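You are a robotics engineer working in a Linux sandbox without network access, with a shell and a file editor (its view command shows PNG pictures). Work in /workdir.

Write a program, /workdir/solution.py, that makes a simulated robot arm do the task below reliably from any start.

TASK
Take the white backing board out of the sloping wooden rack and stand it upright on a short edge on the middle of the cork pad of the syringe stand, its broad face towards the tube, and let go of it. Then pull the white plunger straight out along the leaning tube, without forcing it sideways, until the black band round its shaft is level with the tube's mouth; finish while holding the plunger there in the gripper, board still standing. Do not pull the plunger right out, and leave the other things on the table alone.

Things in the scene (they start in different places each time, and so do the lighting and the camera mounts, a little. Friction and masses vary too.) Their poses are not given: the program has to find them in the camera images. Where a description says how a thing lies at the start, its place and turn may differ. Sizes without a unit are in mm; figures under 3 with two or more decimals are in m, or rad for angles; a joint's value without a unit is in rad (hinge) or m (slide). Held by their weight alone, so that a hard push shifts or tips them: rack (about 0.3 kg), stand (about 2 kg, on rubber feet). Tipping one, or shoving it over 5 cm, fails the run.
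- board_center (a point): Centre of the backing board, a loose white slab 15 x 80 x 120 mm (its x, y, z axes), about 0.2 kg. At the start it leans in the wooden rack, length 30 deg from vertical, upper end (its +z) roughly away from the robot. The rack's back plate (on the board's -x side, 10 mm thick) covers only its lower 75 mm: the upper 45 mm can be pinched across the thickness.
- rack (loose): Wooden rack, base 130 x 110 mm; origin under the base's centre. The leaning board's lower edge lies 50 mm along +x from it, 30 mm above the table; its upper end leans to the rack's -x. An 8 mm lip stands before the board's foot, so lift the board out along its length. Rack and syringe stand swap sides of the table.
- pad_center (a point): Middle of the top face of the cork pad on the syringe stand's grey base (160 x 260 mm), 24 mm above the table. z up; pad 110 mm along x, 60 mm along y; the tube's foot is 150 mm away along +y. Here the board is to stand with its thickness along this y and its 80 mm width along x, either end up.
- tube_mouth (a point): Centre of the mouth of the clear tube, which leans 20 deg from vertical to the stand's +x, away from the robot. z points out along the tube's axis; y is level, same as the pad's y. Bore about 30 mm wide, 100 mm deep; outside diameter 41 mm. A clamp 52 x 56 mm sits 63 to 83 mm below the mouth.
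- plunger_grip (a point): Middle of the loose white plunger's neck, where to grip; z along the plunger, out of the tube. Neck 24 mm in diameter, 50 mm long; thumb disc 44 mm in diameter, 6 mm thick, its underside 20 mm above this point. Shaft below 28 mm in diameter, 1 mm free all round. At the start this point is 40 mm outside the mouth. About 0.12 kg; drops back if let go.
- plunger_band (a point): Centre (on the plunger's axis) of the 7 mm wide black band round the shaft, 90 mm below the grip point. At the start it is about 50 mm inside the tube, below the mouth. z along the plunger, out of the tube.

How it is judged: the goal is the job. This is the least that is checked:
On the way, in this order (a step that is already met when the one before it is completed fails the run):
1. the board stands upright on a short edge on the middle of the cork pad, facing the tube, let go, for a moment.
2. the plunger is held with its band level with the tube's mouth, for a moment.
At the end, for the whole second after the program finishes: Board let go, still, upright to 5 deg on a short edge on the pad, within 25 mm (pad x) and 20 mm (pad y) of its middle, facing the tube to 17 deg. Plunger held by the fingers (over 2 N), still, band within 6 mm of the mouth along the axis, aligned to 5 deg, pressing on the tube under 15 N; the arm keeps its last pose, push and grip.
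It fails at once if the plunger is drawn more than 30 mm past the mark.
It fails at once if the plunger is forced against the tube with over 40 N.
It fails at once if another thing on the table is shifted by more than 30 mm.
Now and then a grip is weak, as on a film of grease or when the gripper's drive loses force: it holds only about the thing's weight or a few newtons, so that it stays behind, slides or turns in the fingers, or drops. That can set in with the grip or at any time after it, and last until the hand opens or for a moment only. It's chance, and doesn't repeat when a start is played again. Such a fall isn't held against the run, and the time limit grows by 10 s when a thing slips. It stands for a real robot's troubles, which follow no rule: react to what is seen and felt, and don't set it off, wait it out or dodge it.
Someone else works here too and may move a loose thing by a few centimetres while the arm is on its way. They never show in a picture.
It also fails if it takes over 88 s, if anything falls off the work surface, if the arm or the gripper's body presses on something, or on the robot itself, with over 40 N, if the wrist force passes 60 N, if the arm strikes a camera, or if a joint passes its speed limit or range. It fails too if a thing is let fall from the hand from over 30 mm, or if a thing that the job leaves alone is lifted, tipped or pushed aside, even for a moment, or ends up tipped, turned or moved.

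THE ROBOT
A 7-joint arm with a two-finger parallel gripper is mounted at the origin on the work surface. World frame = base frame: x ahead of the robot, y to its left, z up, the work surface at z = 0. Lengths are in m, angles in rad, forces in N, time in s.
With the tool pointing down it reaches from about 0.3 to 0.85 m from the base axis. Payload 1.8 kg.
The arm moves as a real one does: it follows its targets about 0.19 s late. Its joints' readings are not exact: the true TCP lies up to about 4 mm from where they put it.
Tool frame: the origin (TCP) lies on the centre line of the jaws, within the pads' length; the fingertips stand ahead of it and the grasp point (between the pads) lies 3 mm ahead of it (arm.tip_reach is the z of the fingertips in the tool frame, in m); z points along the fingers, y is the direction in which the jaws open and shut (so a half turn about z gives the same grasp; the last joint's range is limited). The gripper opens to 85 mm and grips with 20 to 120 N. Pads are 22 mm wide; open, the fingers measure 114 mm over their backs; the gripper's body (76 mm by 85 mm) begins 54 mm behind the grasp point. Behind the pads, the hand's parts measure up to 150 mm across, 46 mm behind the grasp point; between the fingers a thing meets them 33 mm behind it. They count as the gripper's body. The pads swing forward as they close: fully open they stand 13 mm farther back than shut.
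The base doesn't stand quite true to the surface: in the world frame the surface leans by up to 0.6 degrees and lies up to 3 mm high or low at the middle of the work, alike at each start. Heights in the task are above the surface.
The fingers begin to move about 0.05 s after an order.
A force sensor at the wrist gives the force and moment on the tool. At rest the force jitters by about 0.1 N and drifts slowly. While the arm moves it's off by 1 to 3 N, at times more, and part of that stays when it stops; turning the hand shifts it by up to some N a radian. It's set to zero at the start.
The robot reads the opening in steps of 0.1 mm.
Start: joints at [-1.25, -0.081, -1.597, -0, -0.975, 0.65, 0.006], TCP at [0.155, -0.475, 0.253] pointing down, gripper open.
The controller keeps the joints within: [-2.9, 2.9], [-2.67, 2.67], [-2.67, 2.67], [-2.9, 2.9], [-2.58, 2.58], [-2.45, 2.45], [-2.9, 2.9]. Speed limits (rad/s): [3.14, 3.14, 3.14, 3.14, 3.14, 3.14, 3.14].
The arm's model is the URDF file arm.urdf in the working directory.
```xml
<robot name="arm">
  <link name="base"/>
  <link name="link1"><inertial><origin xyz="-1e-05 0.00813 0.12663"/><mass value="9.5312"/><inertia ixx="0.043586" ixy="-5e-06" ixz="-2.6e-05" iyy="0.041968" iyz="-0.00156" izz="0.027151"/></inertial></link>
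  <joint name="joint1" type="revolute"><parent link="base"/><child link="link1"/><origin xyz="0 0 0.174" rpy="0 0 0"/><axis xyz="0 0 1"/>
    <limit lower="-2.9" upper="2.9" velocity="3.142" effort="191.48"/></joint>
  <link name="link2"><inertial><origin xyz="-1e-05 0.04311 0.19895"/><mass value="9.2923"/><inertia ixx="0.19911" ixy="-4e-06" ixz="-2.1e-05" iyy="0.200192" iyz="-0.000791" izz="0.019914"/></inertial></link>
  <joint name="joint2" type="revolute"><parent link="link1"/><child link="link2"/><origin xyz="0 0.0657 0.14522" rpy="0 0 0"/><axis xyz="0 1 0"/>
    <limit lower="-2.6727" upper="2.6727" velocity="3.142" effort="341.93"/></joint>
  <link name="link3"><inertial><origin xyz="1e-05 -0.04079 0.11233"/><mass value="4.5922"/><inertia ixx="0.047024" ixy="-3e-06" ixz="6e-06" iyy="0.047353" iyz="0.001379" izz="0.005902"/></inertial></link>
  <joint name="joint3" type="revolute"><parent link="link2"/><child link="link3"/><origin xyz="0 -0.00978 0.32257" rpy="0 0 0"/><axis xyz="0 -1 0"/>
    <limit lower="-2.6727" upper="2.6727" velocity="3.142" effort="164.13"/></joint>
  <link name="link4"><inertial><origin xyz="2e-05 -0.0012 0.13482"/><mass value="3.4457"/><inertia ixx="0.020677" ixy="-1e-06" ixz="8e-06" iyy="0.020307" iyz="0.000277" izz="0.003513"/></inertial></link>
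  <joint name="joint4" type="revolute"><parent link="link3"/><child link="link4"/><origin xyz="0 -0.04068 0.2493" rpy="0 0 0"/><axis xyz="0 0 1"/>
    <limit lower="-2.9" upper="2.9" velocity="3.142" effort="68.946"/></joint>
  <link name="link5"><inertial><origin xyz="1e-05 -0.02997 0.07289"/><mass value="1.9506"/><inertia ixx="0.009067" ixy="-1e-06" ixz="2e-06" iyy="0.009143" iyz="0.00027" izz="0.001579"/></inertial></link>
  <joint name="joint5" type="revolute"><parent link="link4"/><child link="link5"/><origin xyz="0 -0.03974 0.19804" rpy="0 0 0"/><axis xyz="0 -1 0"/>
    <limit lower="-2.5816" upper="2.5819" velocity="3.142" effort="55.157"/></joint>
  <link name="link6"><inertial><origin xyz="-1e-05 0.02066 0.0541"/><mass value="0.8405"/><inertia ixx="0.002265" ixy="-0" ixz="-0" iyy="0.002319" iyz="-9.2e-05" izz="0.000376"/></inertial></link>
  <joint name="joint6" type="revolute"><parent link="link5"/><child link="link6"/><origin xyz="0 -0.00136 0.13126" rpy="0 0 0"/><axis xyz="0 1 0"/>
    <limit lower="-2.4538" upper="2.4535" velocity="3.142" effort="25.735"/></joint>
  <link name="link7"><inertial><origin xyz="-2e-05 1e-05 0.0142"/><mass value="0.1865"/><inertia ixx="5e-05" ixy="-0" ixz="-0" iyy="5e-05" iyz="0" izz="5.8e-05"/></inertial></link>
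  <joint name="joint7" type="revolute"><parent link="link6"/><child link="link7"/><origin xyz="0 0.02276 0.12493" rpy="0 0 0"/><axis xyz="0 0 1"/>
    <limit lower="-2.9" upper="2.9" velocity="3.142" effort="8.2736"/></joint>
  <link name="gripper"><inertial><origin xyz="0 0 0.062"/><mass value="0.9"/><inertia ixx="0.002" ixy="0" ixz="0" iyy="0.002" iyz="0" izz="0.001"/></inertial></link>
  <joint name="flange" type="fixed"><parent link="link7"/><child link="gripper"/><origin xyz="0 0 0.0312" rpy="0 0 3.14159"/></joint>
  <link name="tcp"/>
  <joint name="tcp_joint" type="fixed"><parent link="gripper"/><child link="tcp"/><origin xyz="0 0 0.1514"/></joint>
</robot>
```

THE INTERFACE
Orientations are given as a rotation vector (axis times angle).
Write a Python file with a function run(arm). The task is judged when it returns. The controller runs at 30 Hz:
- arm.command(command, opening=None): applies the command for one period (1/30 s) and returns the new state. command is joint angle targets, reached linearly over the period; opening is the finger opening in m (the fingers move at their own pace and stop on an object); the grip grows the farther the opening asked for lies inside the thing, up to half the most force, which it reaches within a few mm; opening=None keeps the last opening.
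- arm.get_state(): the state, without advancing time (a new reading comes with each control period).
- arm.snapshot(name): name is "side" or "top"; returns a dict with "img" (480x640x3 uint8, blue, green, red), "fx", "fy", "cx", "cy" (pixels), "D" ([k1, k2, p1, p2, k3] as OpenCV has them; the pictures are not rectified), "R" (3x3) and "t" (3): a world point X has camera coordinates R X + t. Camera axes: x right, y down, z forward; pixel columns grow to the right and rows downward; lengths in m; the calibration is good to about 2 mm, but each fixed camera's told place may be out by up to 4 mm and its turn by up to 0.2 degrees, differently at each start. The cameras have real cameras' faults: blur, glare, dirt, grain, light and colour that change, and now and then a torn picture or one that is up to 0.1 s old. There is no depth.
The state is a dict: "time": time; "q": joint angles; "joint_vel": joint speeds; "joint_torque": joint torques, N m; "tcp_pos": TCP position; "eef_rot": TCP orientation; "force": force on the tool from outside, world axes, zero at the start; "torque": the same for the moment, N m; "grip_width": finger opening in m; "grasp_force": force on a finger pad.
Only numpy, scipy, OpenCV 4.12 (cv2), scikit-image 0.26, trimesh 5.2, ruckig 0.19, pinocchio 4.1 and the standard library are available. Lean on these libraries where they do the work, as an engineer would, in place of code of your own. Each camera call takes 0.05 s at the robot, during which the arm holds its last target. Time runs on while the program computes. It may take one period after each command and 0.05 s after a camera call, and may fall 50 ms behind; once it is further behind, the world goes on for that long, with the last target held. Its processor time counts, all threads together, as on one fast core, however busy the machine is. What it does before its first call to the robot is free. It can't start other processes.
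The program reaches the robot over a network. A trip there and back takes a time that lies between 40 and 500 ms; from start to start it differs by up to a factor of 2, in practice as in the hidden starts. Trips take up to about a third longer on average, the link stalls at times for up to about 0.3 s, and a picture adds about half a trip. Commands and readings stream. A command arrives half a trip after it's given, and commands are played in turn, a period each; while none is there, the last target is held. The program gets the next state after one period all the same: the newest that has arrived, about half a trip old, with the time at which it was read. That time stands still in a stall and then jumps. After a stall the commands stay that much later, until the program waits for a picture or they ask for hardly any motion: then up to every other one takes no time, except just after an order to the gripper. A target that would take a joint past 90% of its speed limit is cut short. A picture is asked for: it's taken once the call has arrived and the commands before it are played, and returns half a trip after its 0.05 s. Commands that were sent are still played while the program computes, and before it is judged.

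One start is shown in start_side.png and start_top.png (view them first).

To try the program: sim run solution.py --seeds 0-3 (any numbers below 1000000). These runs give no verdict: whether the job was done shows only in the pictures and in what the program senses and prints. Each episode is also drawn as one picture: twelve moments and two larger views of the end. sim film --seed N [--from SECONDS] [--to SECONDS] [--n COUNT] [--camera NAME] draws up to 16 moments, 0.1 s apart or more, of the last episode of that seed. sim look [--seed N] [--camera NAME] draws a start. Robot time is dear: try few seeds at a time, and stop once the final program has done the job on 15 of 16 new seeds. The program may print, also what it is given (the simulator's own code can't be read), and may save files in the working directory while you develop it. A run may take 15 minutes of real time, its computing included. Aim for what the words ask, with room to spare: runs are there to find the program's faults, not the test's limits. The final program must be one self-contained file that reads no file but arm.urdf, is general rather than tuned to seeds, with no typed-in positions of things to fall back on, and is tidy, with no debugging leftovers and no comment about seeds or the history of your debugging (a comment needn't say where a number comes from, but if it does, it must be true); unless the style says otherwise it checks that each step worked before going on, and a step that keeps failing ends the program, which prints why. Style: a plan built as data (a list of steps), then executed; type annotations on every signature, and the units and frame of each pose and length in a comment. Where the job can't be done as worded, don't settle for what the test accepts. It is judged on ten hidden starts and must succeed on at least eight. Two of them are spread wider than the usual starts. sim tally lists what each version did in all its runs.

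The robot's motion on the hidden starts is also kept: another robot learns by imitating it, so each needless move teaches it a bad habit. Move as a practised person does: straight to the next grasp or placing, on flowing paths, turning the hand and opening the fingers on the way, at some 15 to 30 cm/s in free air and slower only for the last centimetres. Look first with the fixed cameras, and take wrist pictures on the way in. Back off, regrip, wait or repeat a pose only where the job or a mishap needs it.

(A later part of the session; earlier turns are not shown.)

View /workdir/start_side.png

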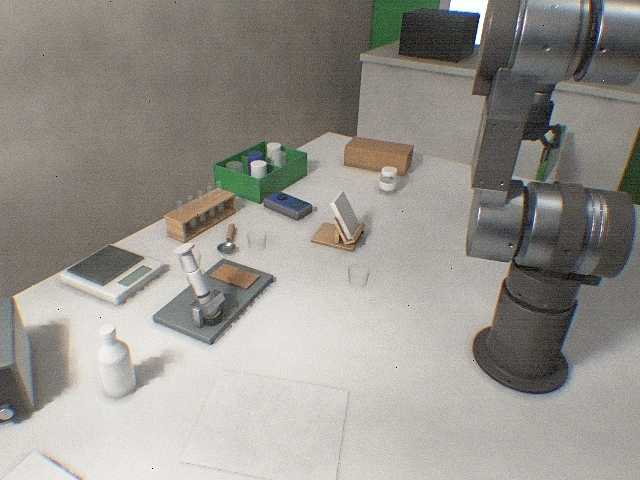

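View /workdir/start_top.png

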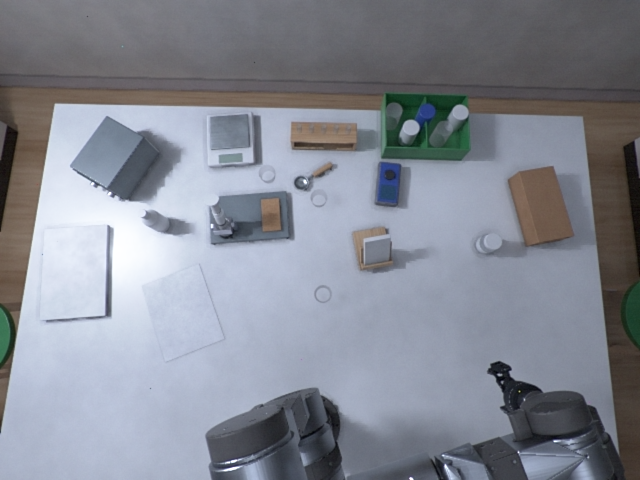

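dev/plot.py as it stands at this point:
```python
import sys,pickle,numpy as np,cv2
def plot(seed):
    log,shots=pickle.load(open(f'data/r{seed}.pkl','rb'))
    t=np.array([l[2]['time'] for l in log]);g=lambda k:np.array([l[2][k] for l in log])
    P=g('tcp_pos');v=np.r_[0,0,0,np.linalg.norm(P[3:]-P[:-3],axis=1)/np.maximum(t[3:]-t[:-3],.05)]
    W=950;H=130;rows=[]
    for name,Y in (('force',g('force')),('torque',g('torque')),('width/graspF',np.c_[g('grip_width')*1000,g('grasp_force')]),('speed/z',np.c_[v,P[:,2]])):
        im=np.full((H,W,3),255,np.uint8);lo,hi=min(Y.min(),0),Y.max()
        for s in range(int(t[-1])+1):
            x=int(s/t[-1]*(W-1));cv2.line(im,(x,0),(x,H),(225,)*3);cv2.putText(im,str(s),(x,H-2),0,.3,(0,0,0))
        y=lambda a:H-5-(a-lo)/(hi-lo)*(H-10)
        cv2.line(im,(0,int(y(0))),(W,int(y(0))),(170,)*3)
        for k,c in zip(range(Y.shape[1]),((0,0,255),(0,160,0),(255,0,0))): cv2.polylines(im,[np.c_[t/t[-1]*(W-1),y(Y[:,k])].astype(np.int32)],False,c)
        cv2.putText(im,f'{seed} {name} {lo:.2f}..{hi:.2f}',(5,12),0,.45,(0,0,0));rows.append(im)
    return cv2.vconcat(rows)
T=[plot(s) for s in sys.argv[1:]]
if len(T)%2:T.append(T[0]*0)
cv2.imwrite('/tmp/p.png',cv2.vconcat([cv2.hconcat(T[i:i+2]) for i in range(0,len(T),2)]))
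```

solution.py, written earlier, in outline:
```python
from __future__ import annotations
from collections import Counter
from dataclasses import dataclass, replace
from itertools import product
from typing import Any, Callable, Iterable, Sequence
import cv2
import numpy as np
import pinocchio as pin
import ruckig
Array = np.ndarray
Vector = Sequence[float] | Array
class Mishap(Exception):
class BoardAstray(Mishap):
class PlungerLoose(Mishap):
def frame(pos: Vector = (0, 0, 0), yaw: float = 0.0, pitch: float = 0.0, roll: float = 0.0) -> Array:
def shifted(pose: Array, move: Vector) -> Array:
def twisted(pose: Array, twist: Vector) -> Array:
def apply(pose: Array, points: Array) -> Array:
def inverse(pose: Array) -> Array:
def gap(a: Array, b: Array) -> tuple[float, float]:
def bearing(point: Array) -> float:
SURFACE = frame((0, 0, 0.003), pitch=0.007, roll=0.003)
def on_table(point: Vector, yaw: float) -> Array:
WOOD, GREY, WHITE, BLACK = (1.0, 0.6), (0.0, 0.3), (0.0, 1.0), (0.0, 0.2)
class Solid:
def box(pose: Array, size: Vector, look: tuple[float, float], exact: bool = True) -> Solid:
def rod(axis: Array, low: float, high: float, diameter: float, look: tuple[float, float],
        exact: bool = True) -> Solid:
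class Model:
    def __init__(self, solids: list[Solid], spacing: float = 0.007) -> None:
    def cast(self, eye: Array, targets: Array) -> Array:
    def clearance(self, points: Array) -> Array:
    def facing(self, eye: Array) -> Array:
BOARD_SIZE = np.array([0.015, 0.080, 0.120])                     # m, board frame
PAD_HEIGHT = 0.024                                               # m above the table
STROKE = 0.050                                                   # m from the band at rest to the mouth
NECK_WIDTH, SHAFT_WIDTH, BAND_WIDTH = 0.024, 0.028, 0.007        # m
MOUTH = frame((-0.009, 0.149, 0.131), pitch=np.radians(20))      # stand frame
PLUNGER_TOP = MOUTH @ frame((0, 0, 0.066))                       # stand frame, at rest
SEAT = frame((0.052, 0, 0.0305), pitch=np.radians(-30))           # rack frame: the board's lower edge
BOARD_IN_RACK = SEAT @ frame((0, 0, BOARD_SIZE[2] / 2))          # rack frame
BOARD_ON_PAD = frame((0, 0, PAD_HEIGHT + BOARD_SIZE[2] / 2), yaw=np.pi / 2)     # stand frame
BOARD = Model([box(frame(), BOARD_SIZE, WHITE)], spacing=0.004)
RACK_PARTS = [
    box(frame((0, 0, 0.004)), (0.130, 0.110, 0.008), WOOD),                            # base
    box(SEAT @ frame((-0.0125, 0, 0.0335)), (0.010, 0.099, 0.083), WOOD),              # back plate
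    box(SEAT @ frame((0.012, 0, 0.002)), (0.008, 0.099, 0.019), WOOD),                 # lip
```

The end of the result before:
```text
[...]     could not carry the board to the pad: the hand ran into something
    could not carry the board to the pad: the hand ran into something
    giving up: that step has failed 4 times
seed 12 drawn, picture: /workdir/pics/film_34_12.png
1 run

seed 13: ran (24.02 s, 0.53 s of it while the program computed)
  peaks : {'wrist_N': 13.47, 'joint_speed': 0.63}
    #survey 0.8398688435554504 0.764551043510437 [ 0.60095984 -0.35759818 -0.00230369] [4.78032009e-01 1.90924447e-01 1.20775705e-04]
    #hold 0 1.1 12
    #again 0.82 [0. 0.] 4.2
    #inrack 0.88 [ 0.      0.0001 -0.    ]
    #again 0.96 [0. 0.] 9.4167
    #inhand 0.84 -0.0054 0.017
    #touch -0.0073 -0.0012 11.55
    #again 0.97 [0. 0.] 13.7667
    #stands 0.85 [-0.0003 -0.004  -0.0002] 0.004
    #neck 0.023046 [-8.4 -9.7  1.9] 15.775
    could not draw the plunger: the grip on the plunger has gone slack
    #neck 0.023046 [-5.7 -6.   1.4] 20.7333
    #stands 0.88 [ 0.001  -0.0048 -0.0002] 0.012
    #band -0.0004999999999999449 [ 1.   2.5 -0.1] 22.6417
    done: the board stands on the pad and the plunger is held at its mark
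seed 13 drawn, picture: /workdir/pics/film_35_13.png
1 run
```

```bash
cd /workdir; python dev/plot.py 10 12 13 11; python - <<'E'
import pickle,cv2
R=[]
for s in (11,12):
    log,shots=pickle.load(open(f'data/r{s}.pkl','rb'))
    R.append(cv2.hconcat([cv2.resize(shots[4][1]['img'][100:400,150:550],None,fx=2.3,fy=2.3,interpolation=2),cv2.resize(shots[5][1]['img'][120:420,150:550],None,fx=2.3,fy=2.3,interpolation=2)]))
cv2.imwrite('/tmp/z.png',cv2.vconcat(R))
E
sim film --seed 12 --from 11 --to 18 --n 12
```

View /tmp/z.png

View /tmp/p.png

View /workdir/pics/film_34_12.png

```text
picture: /workdir/pics/part_0_12.png
```

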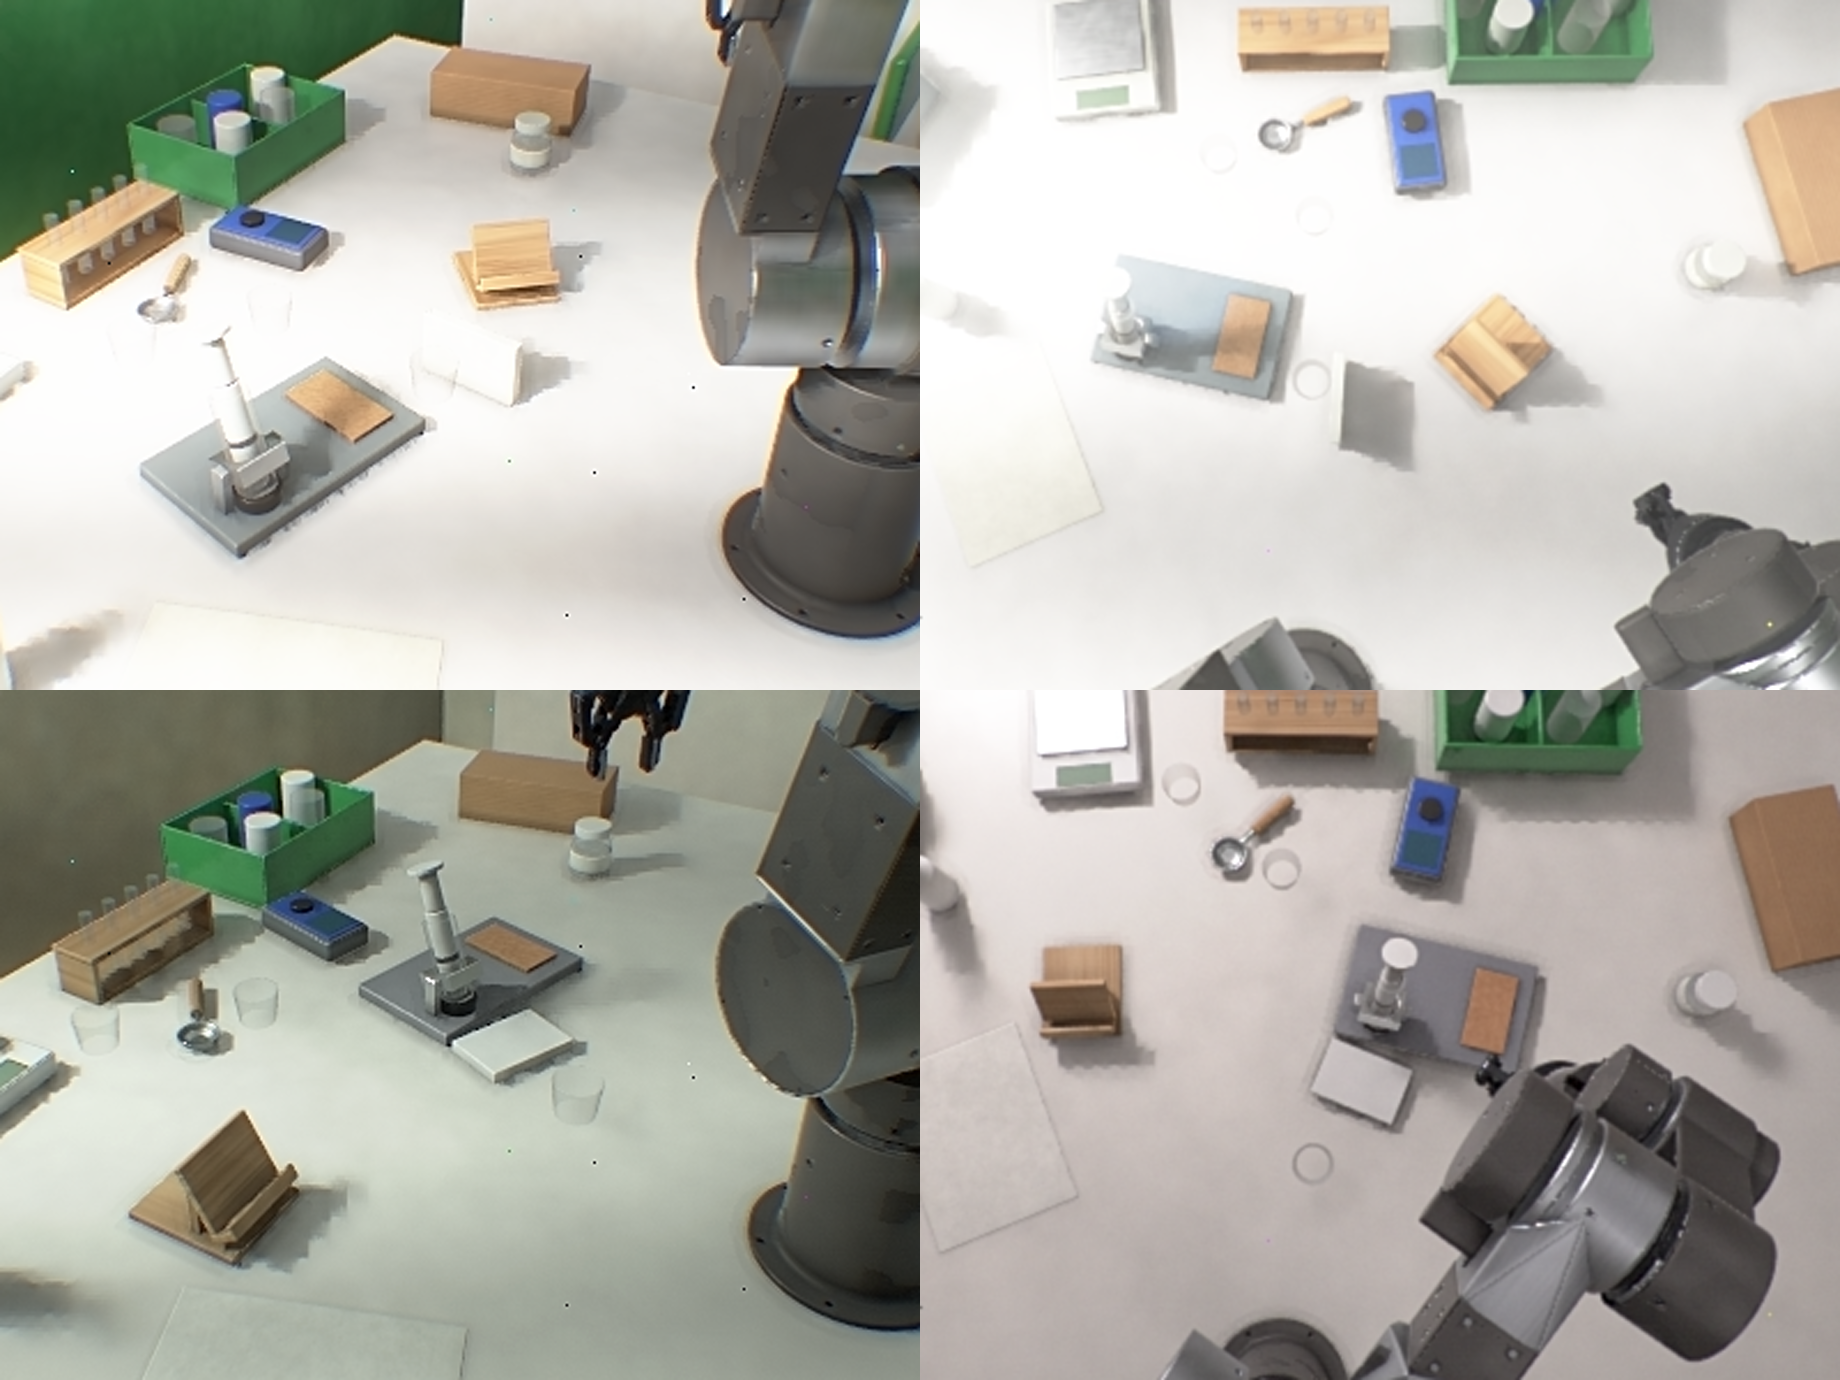

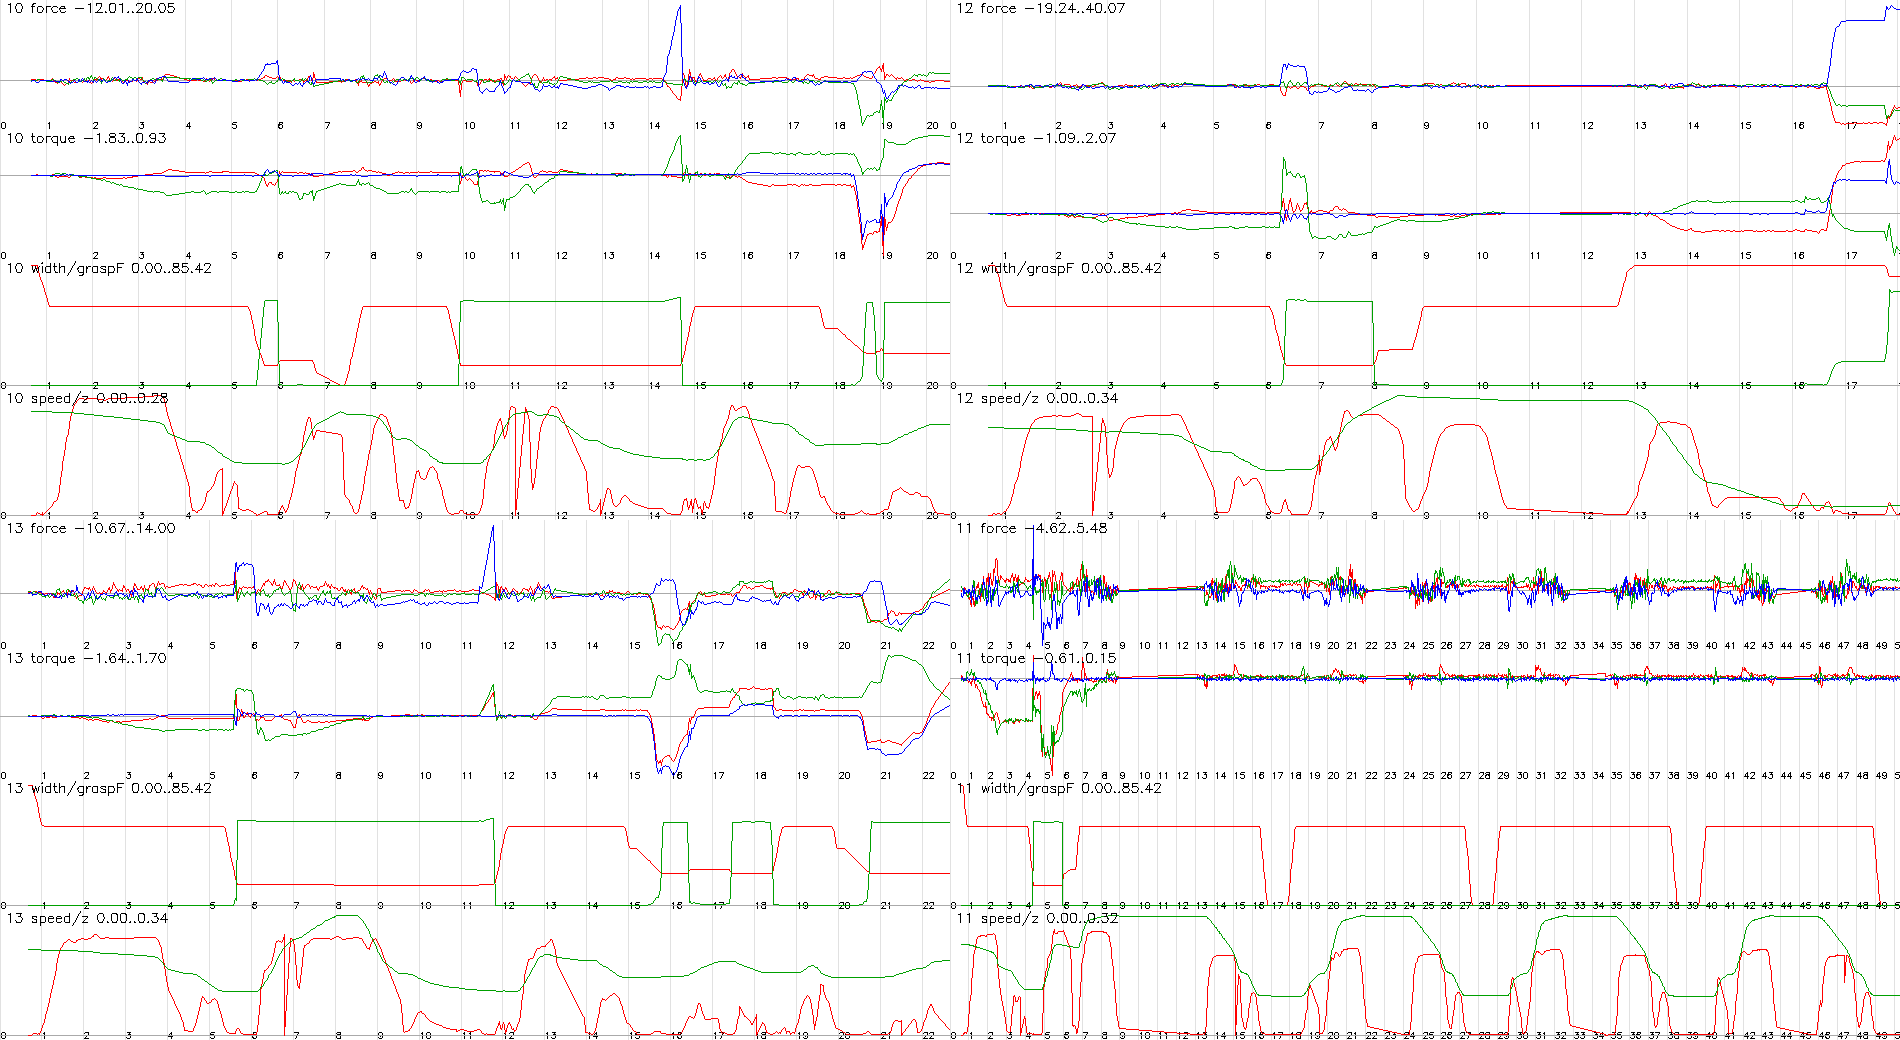

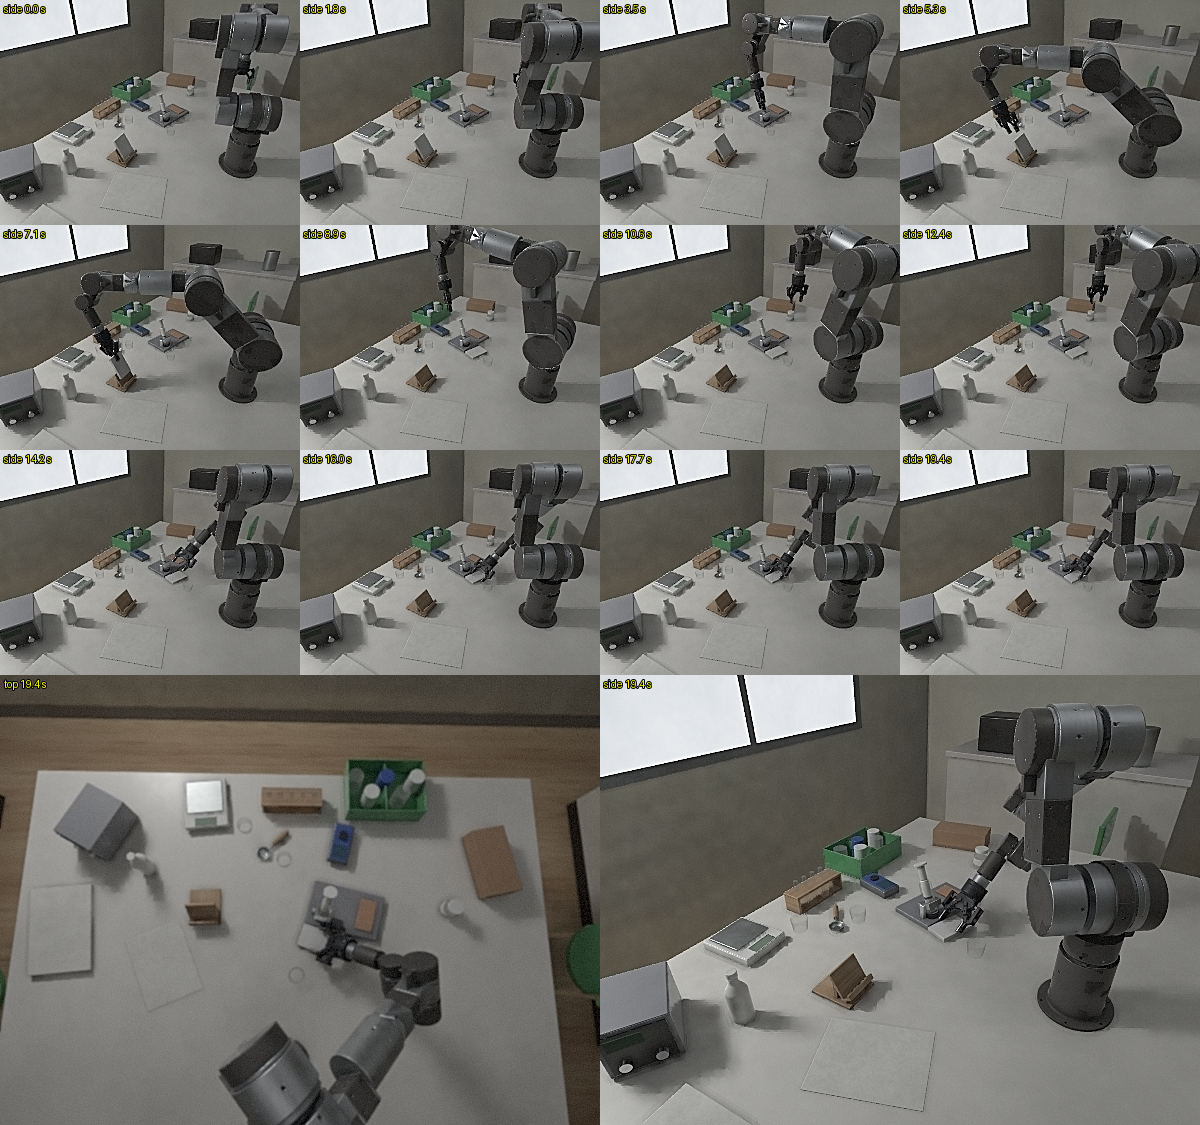

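```bash
cd /workdir; cp data/r11.pkl data/drop11.pkl; cp data/r12.pkl data/drop12.pkl; cat > dev/fall.py <<'E'
import sys,pickle,time; sys.path.insert(0,'.')
import solution as S
from solution import *
np.set_printoptions(suppress=True,linewidth=200,precision=3)
class A:
    def get_state(s): return dict(q=np.zeros(7))
r=Robot(A());R=[]
def view(sh): r.state=sh[2]; return View(sh[0],sh[1],r.balls())
for name in sys.argv[1:]:
    log,shots=pickle.load(open(f'data/{name}.pkl','rb'))
    first=[view(s) for s in shots[:2]];st=locate(STAND,first,0);rk=locate(RACK,first,np.pi)
    k=[i for i,s in enumerate(shots) if s[0]=='top' and i>1 and s[2]['tcp_pos'][2]>.3][0]
    V=[view(s) for s in shots[k-1:k+1]]
    for v in V:v.screens=[(STAND,st.pose),(EMPTY_RACK,rk.pose)]
    near=shots[k-2][2]['tcp_pos']
    allf=[];f0=S.fit
    def f(*a): x=f0(*a);allf.append(x);return x
    S.fit=f;t=time.process_time();seen=fallen_board(V,first,near,st.shifts);S.fit=f0
    print(name,'t %.1f'%(time.process_time()-t),'->',round(seen.support,2),seen.pose[:3,3],seen.pose[2,:3])
    for x in sorted(allf,key=lambda x:-x.support)[:6]:print('   ',round(x.support,2),x.pose[:3,3],x.pose[2,:3])
    T=[]
    for v,b in zip(V,first):
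        c=v.project(seen.pose[:3,3]).astype(int);im=np.clip(v.colour**2-10,0,255).astype(np.uint8);ne=cv2.cvtColor((new_edges(v,b)*255).astype(np.uint8),8)
        for I in (im,ne):
            I=cv2.resize(cv2.copyMakeBorder(I,80,80,80,80,0)[c[1]:c[1]+160,c[0]:c[0]+160],None,fx=3,fy=3,interpolation=2)
            for p in v.project(apply(seen.pose,BOARD.points[v.edges_of(BOARD,seen.pose)][::2]))+st.shifts[v.camera]:cv2.circle(I,((p-c+80.5)*3-.5).astype(int),1,(0,0,255),-1)
            T.append(I)
    R.append(cv2.hconcat(T))
cv2.imwrite('/tmp/z.png',cv2.vconcat(R))
E
OMP_NUM_THREADS=1 python dev/fall.py drop11 drop12
```

View /tmp/z.png

```text
drop11 t 1.6 -> 0.45 [ 0.333 -0.091  0.057] [-0.003 -0.001  1.   ]
    0.53 [ 0.332 -0.089  0.058] [-0.004 -0.026  1.   ]
    0.53 [ 0.332 -0.089  0.058] [-0.001 -0.034  0.999]
    0.45 [ 0.333 -0.091  0.057] [-0.003 -0.001  1.   ]
    0.43 [ 0.373 -0.057  0.06 ] [ 0.134 -0.002  0.991]
    0.41 [ 0.324 -0.112  0.038] [-0.004  1.    -0.013]
    0.4 [ 0.387 -0.098 -0.004] [ 0.999 -0.045  0.008]
drop12 t 1.6 -> 0.86 [ 0.412 -0.106  0.007] [ 1.   -0.    0.01]
    0.86 [ 0.412 -0.106  0.007] [ 1.   -0.    0.01]
    0.86 [ 0.412 -0.106  0.007] [1.    0.001 0.013]
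    0.86 [ 0.412 -0.106  0.007] [ 1.    -0.001  0.01 ]
    0.62 [ 0.403 -0.102  0.01 ] [ 0.985 -0.166 -0.04 ]
    0.61 [ 0.403 -0.101  0.017] [0.987 0.005 0.161]
    0.6 [ 0.409 -0.105  0.01 ] [0.983 0.171 0.064]
```

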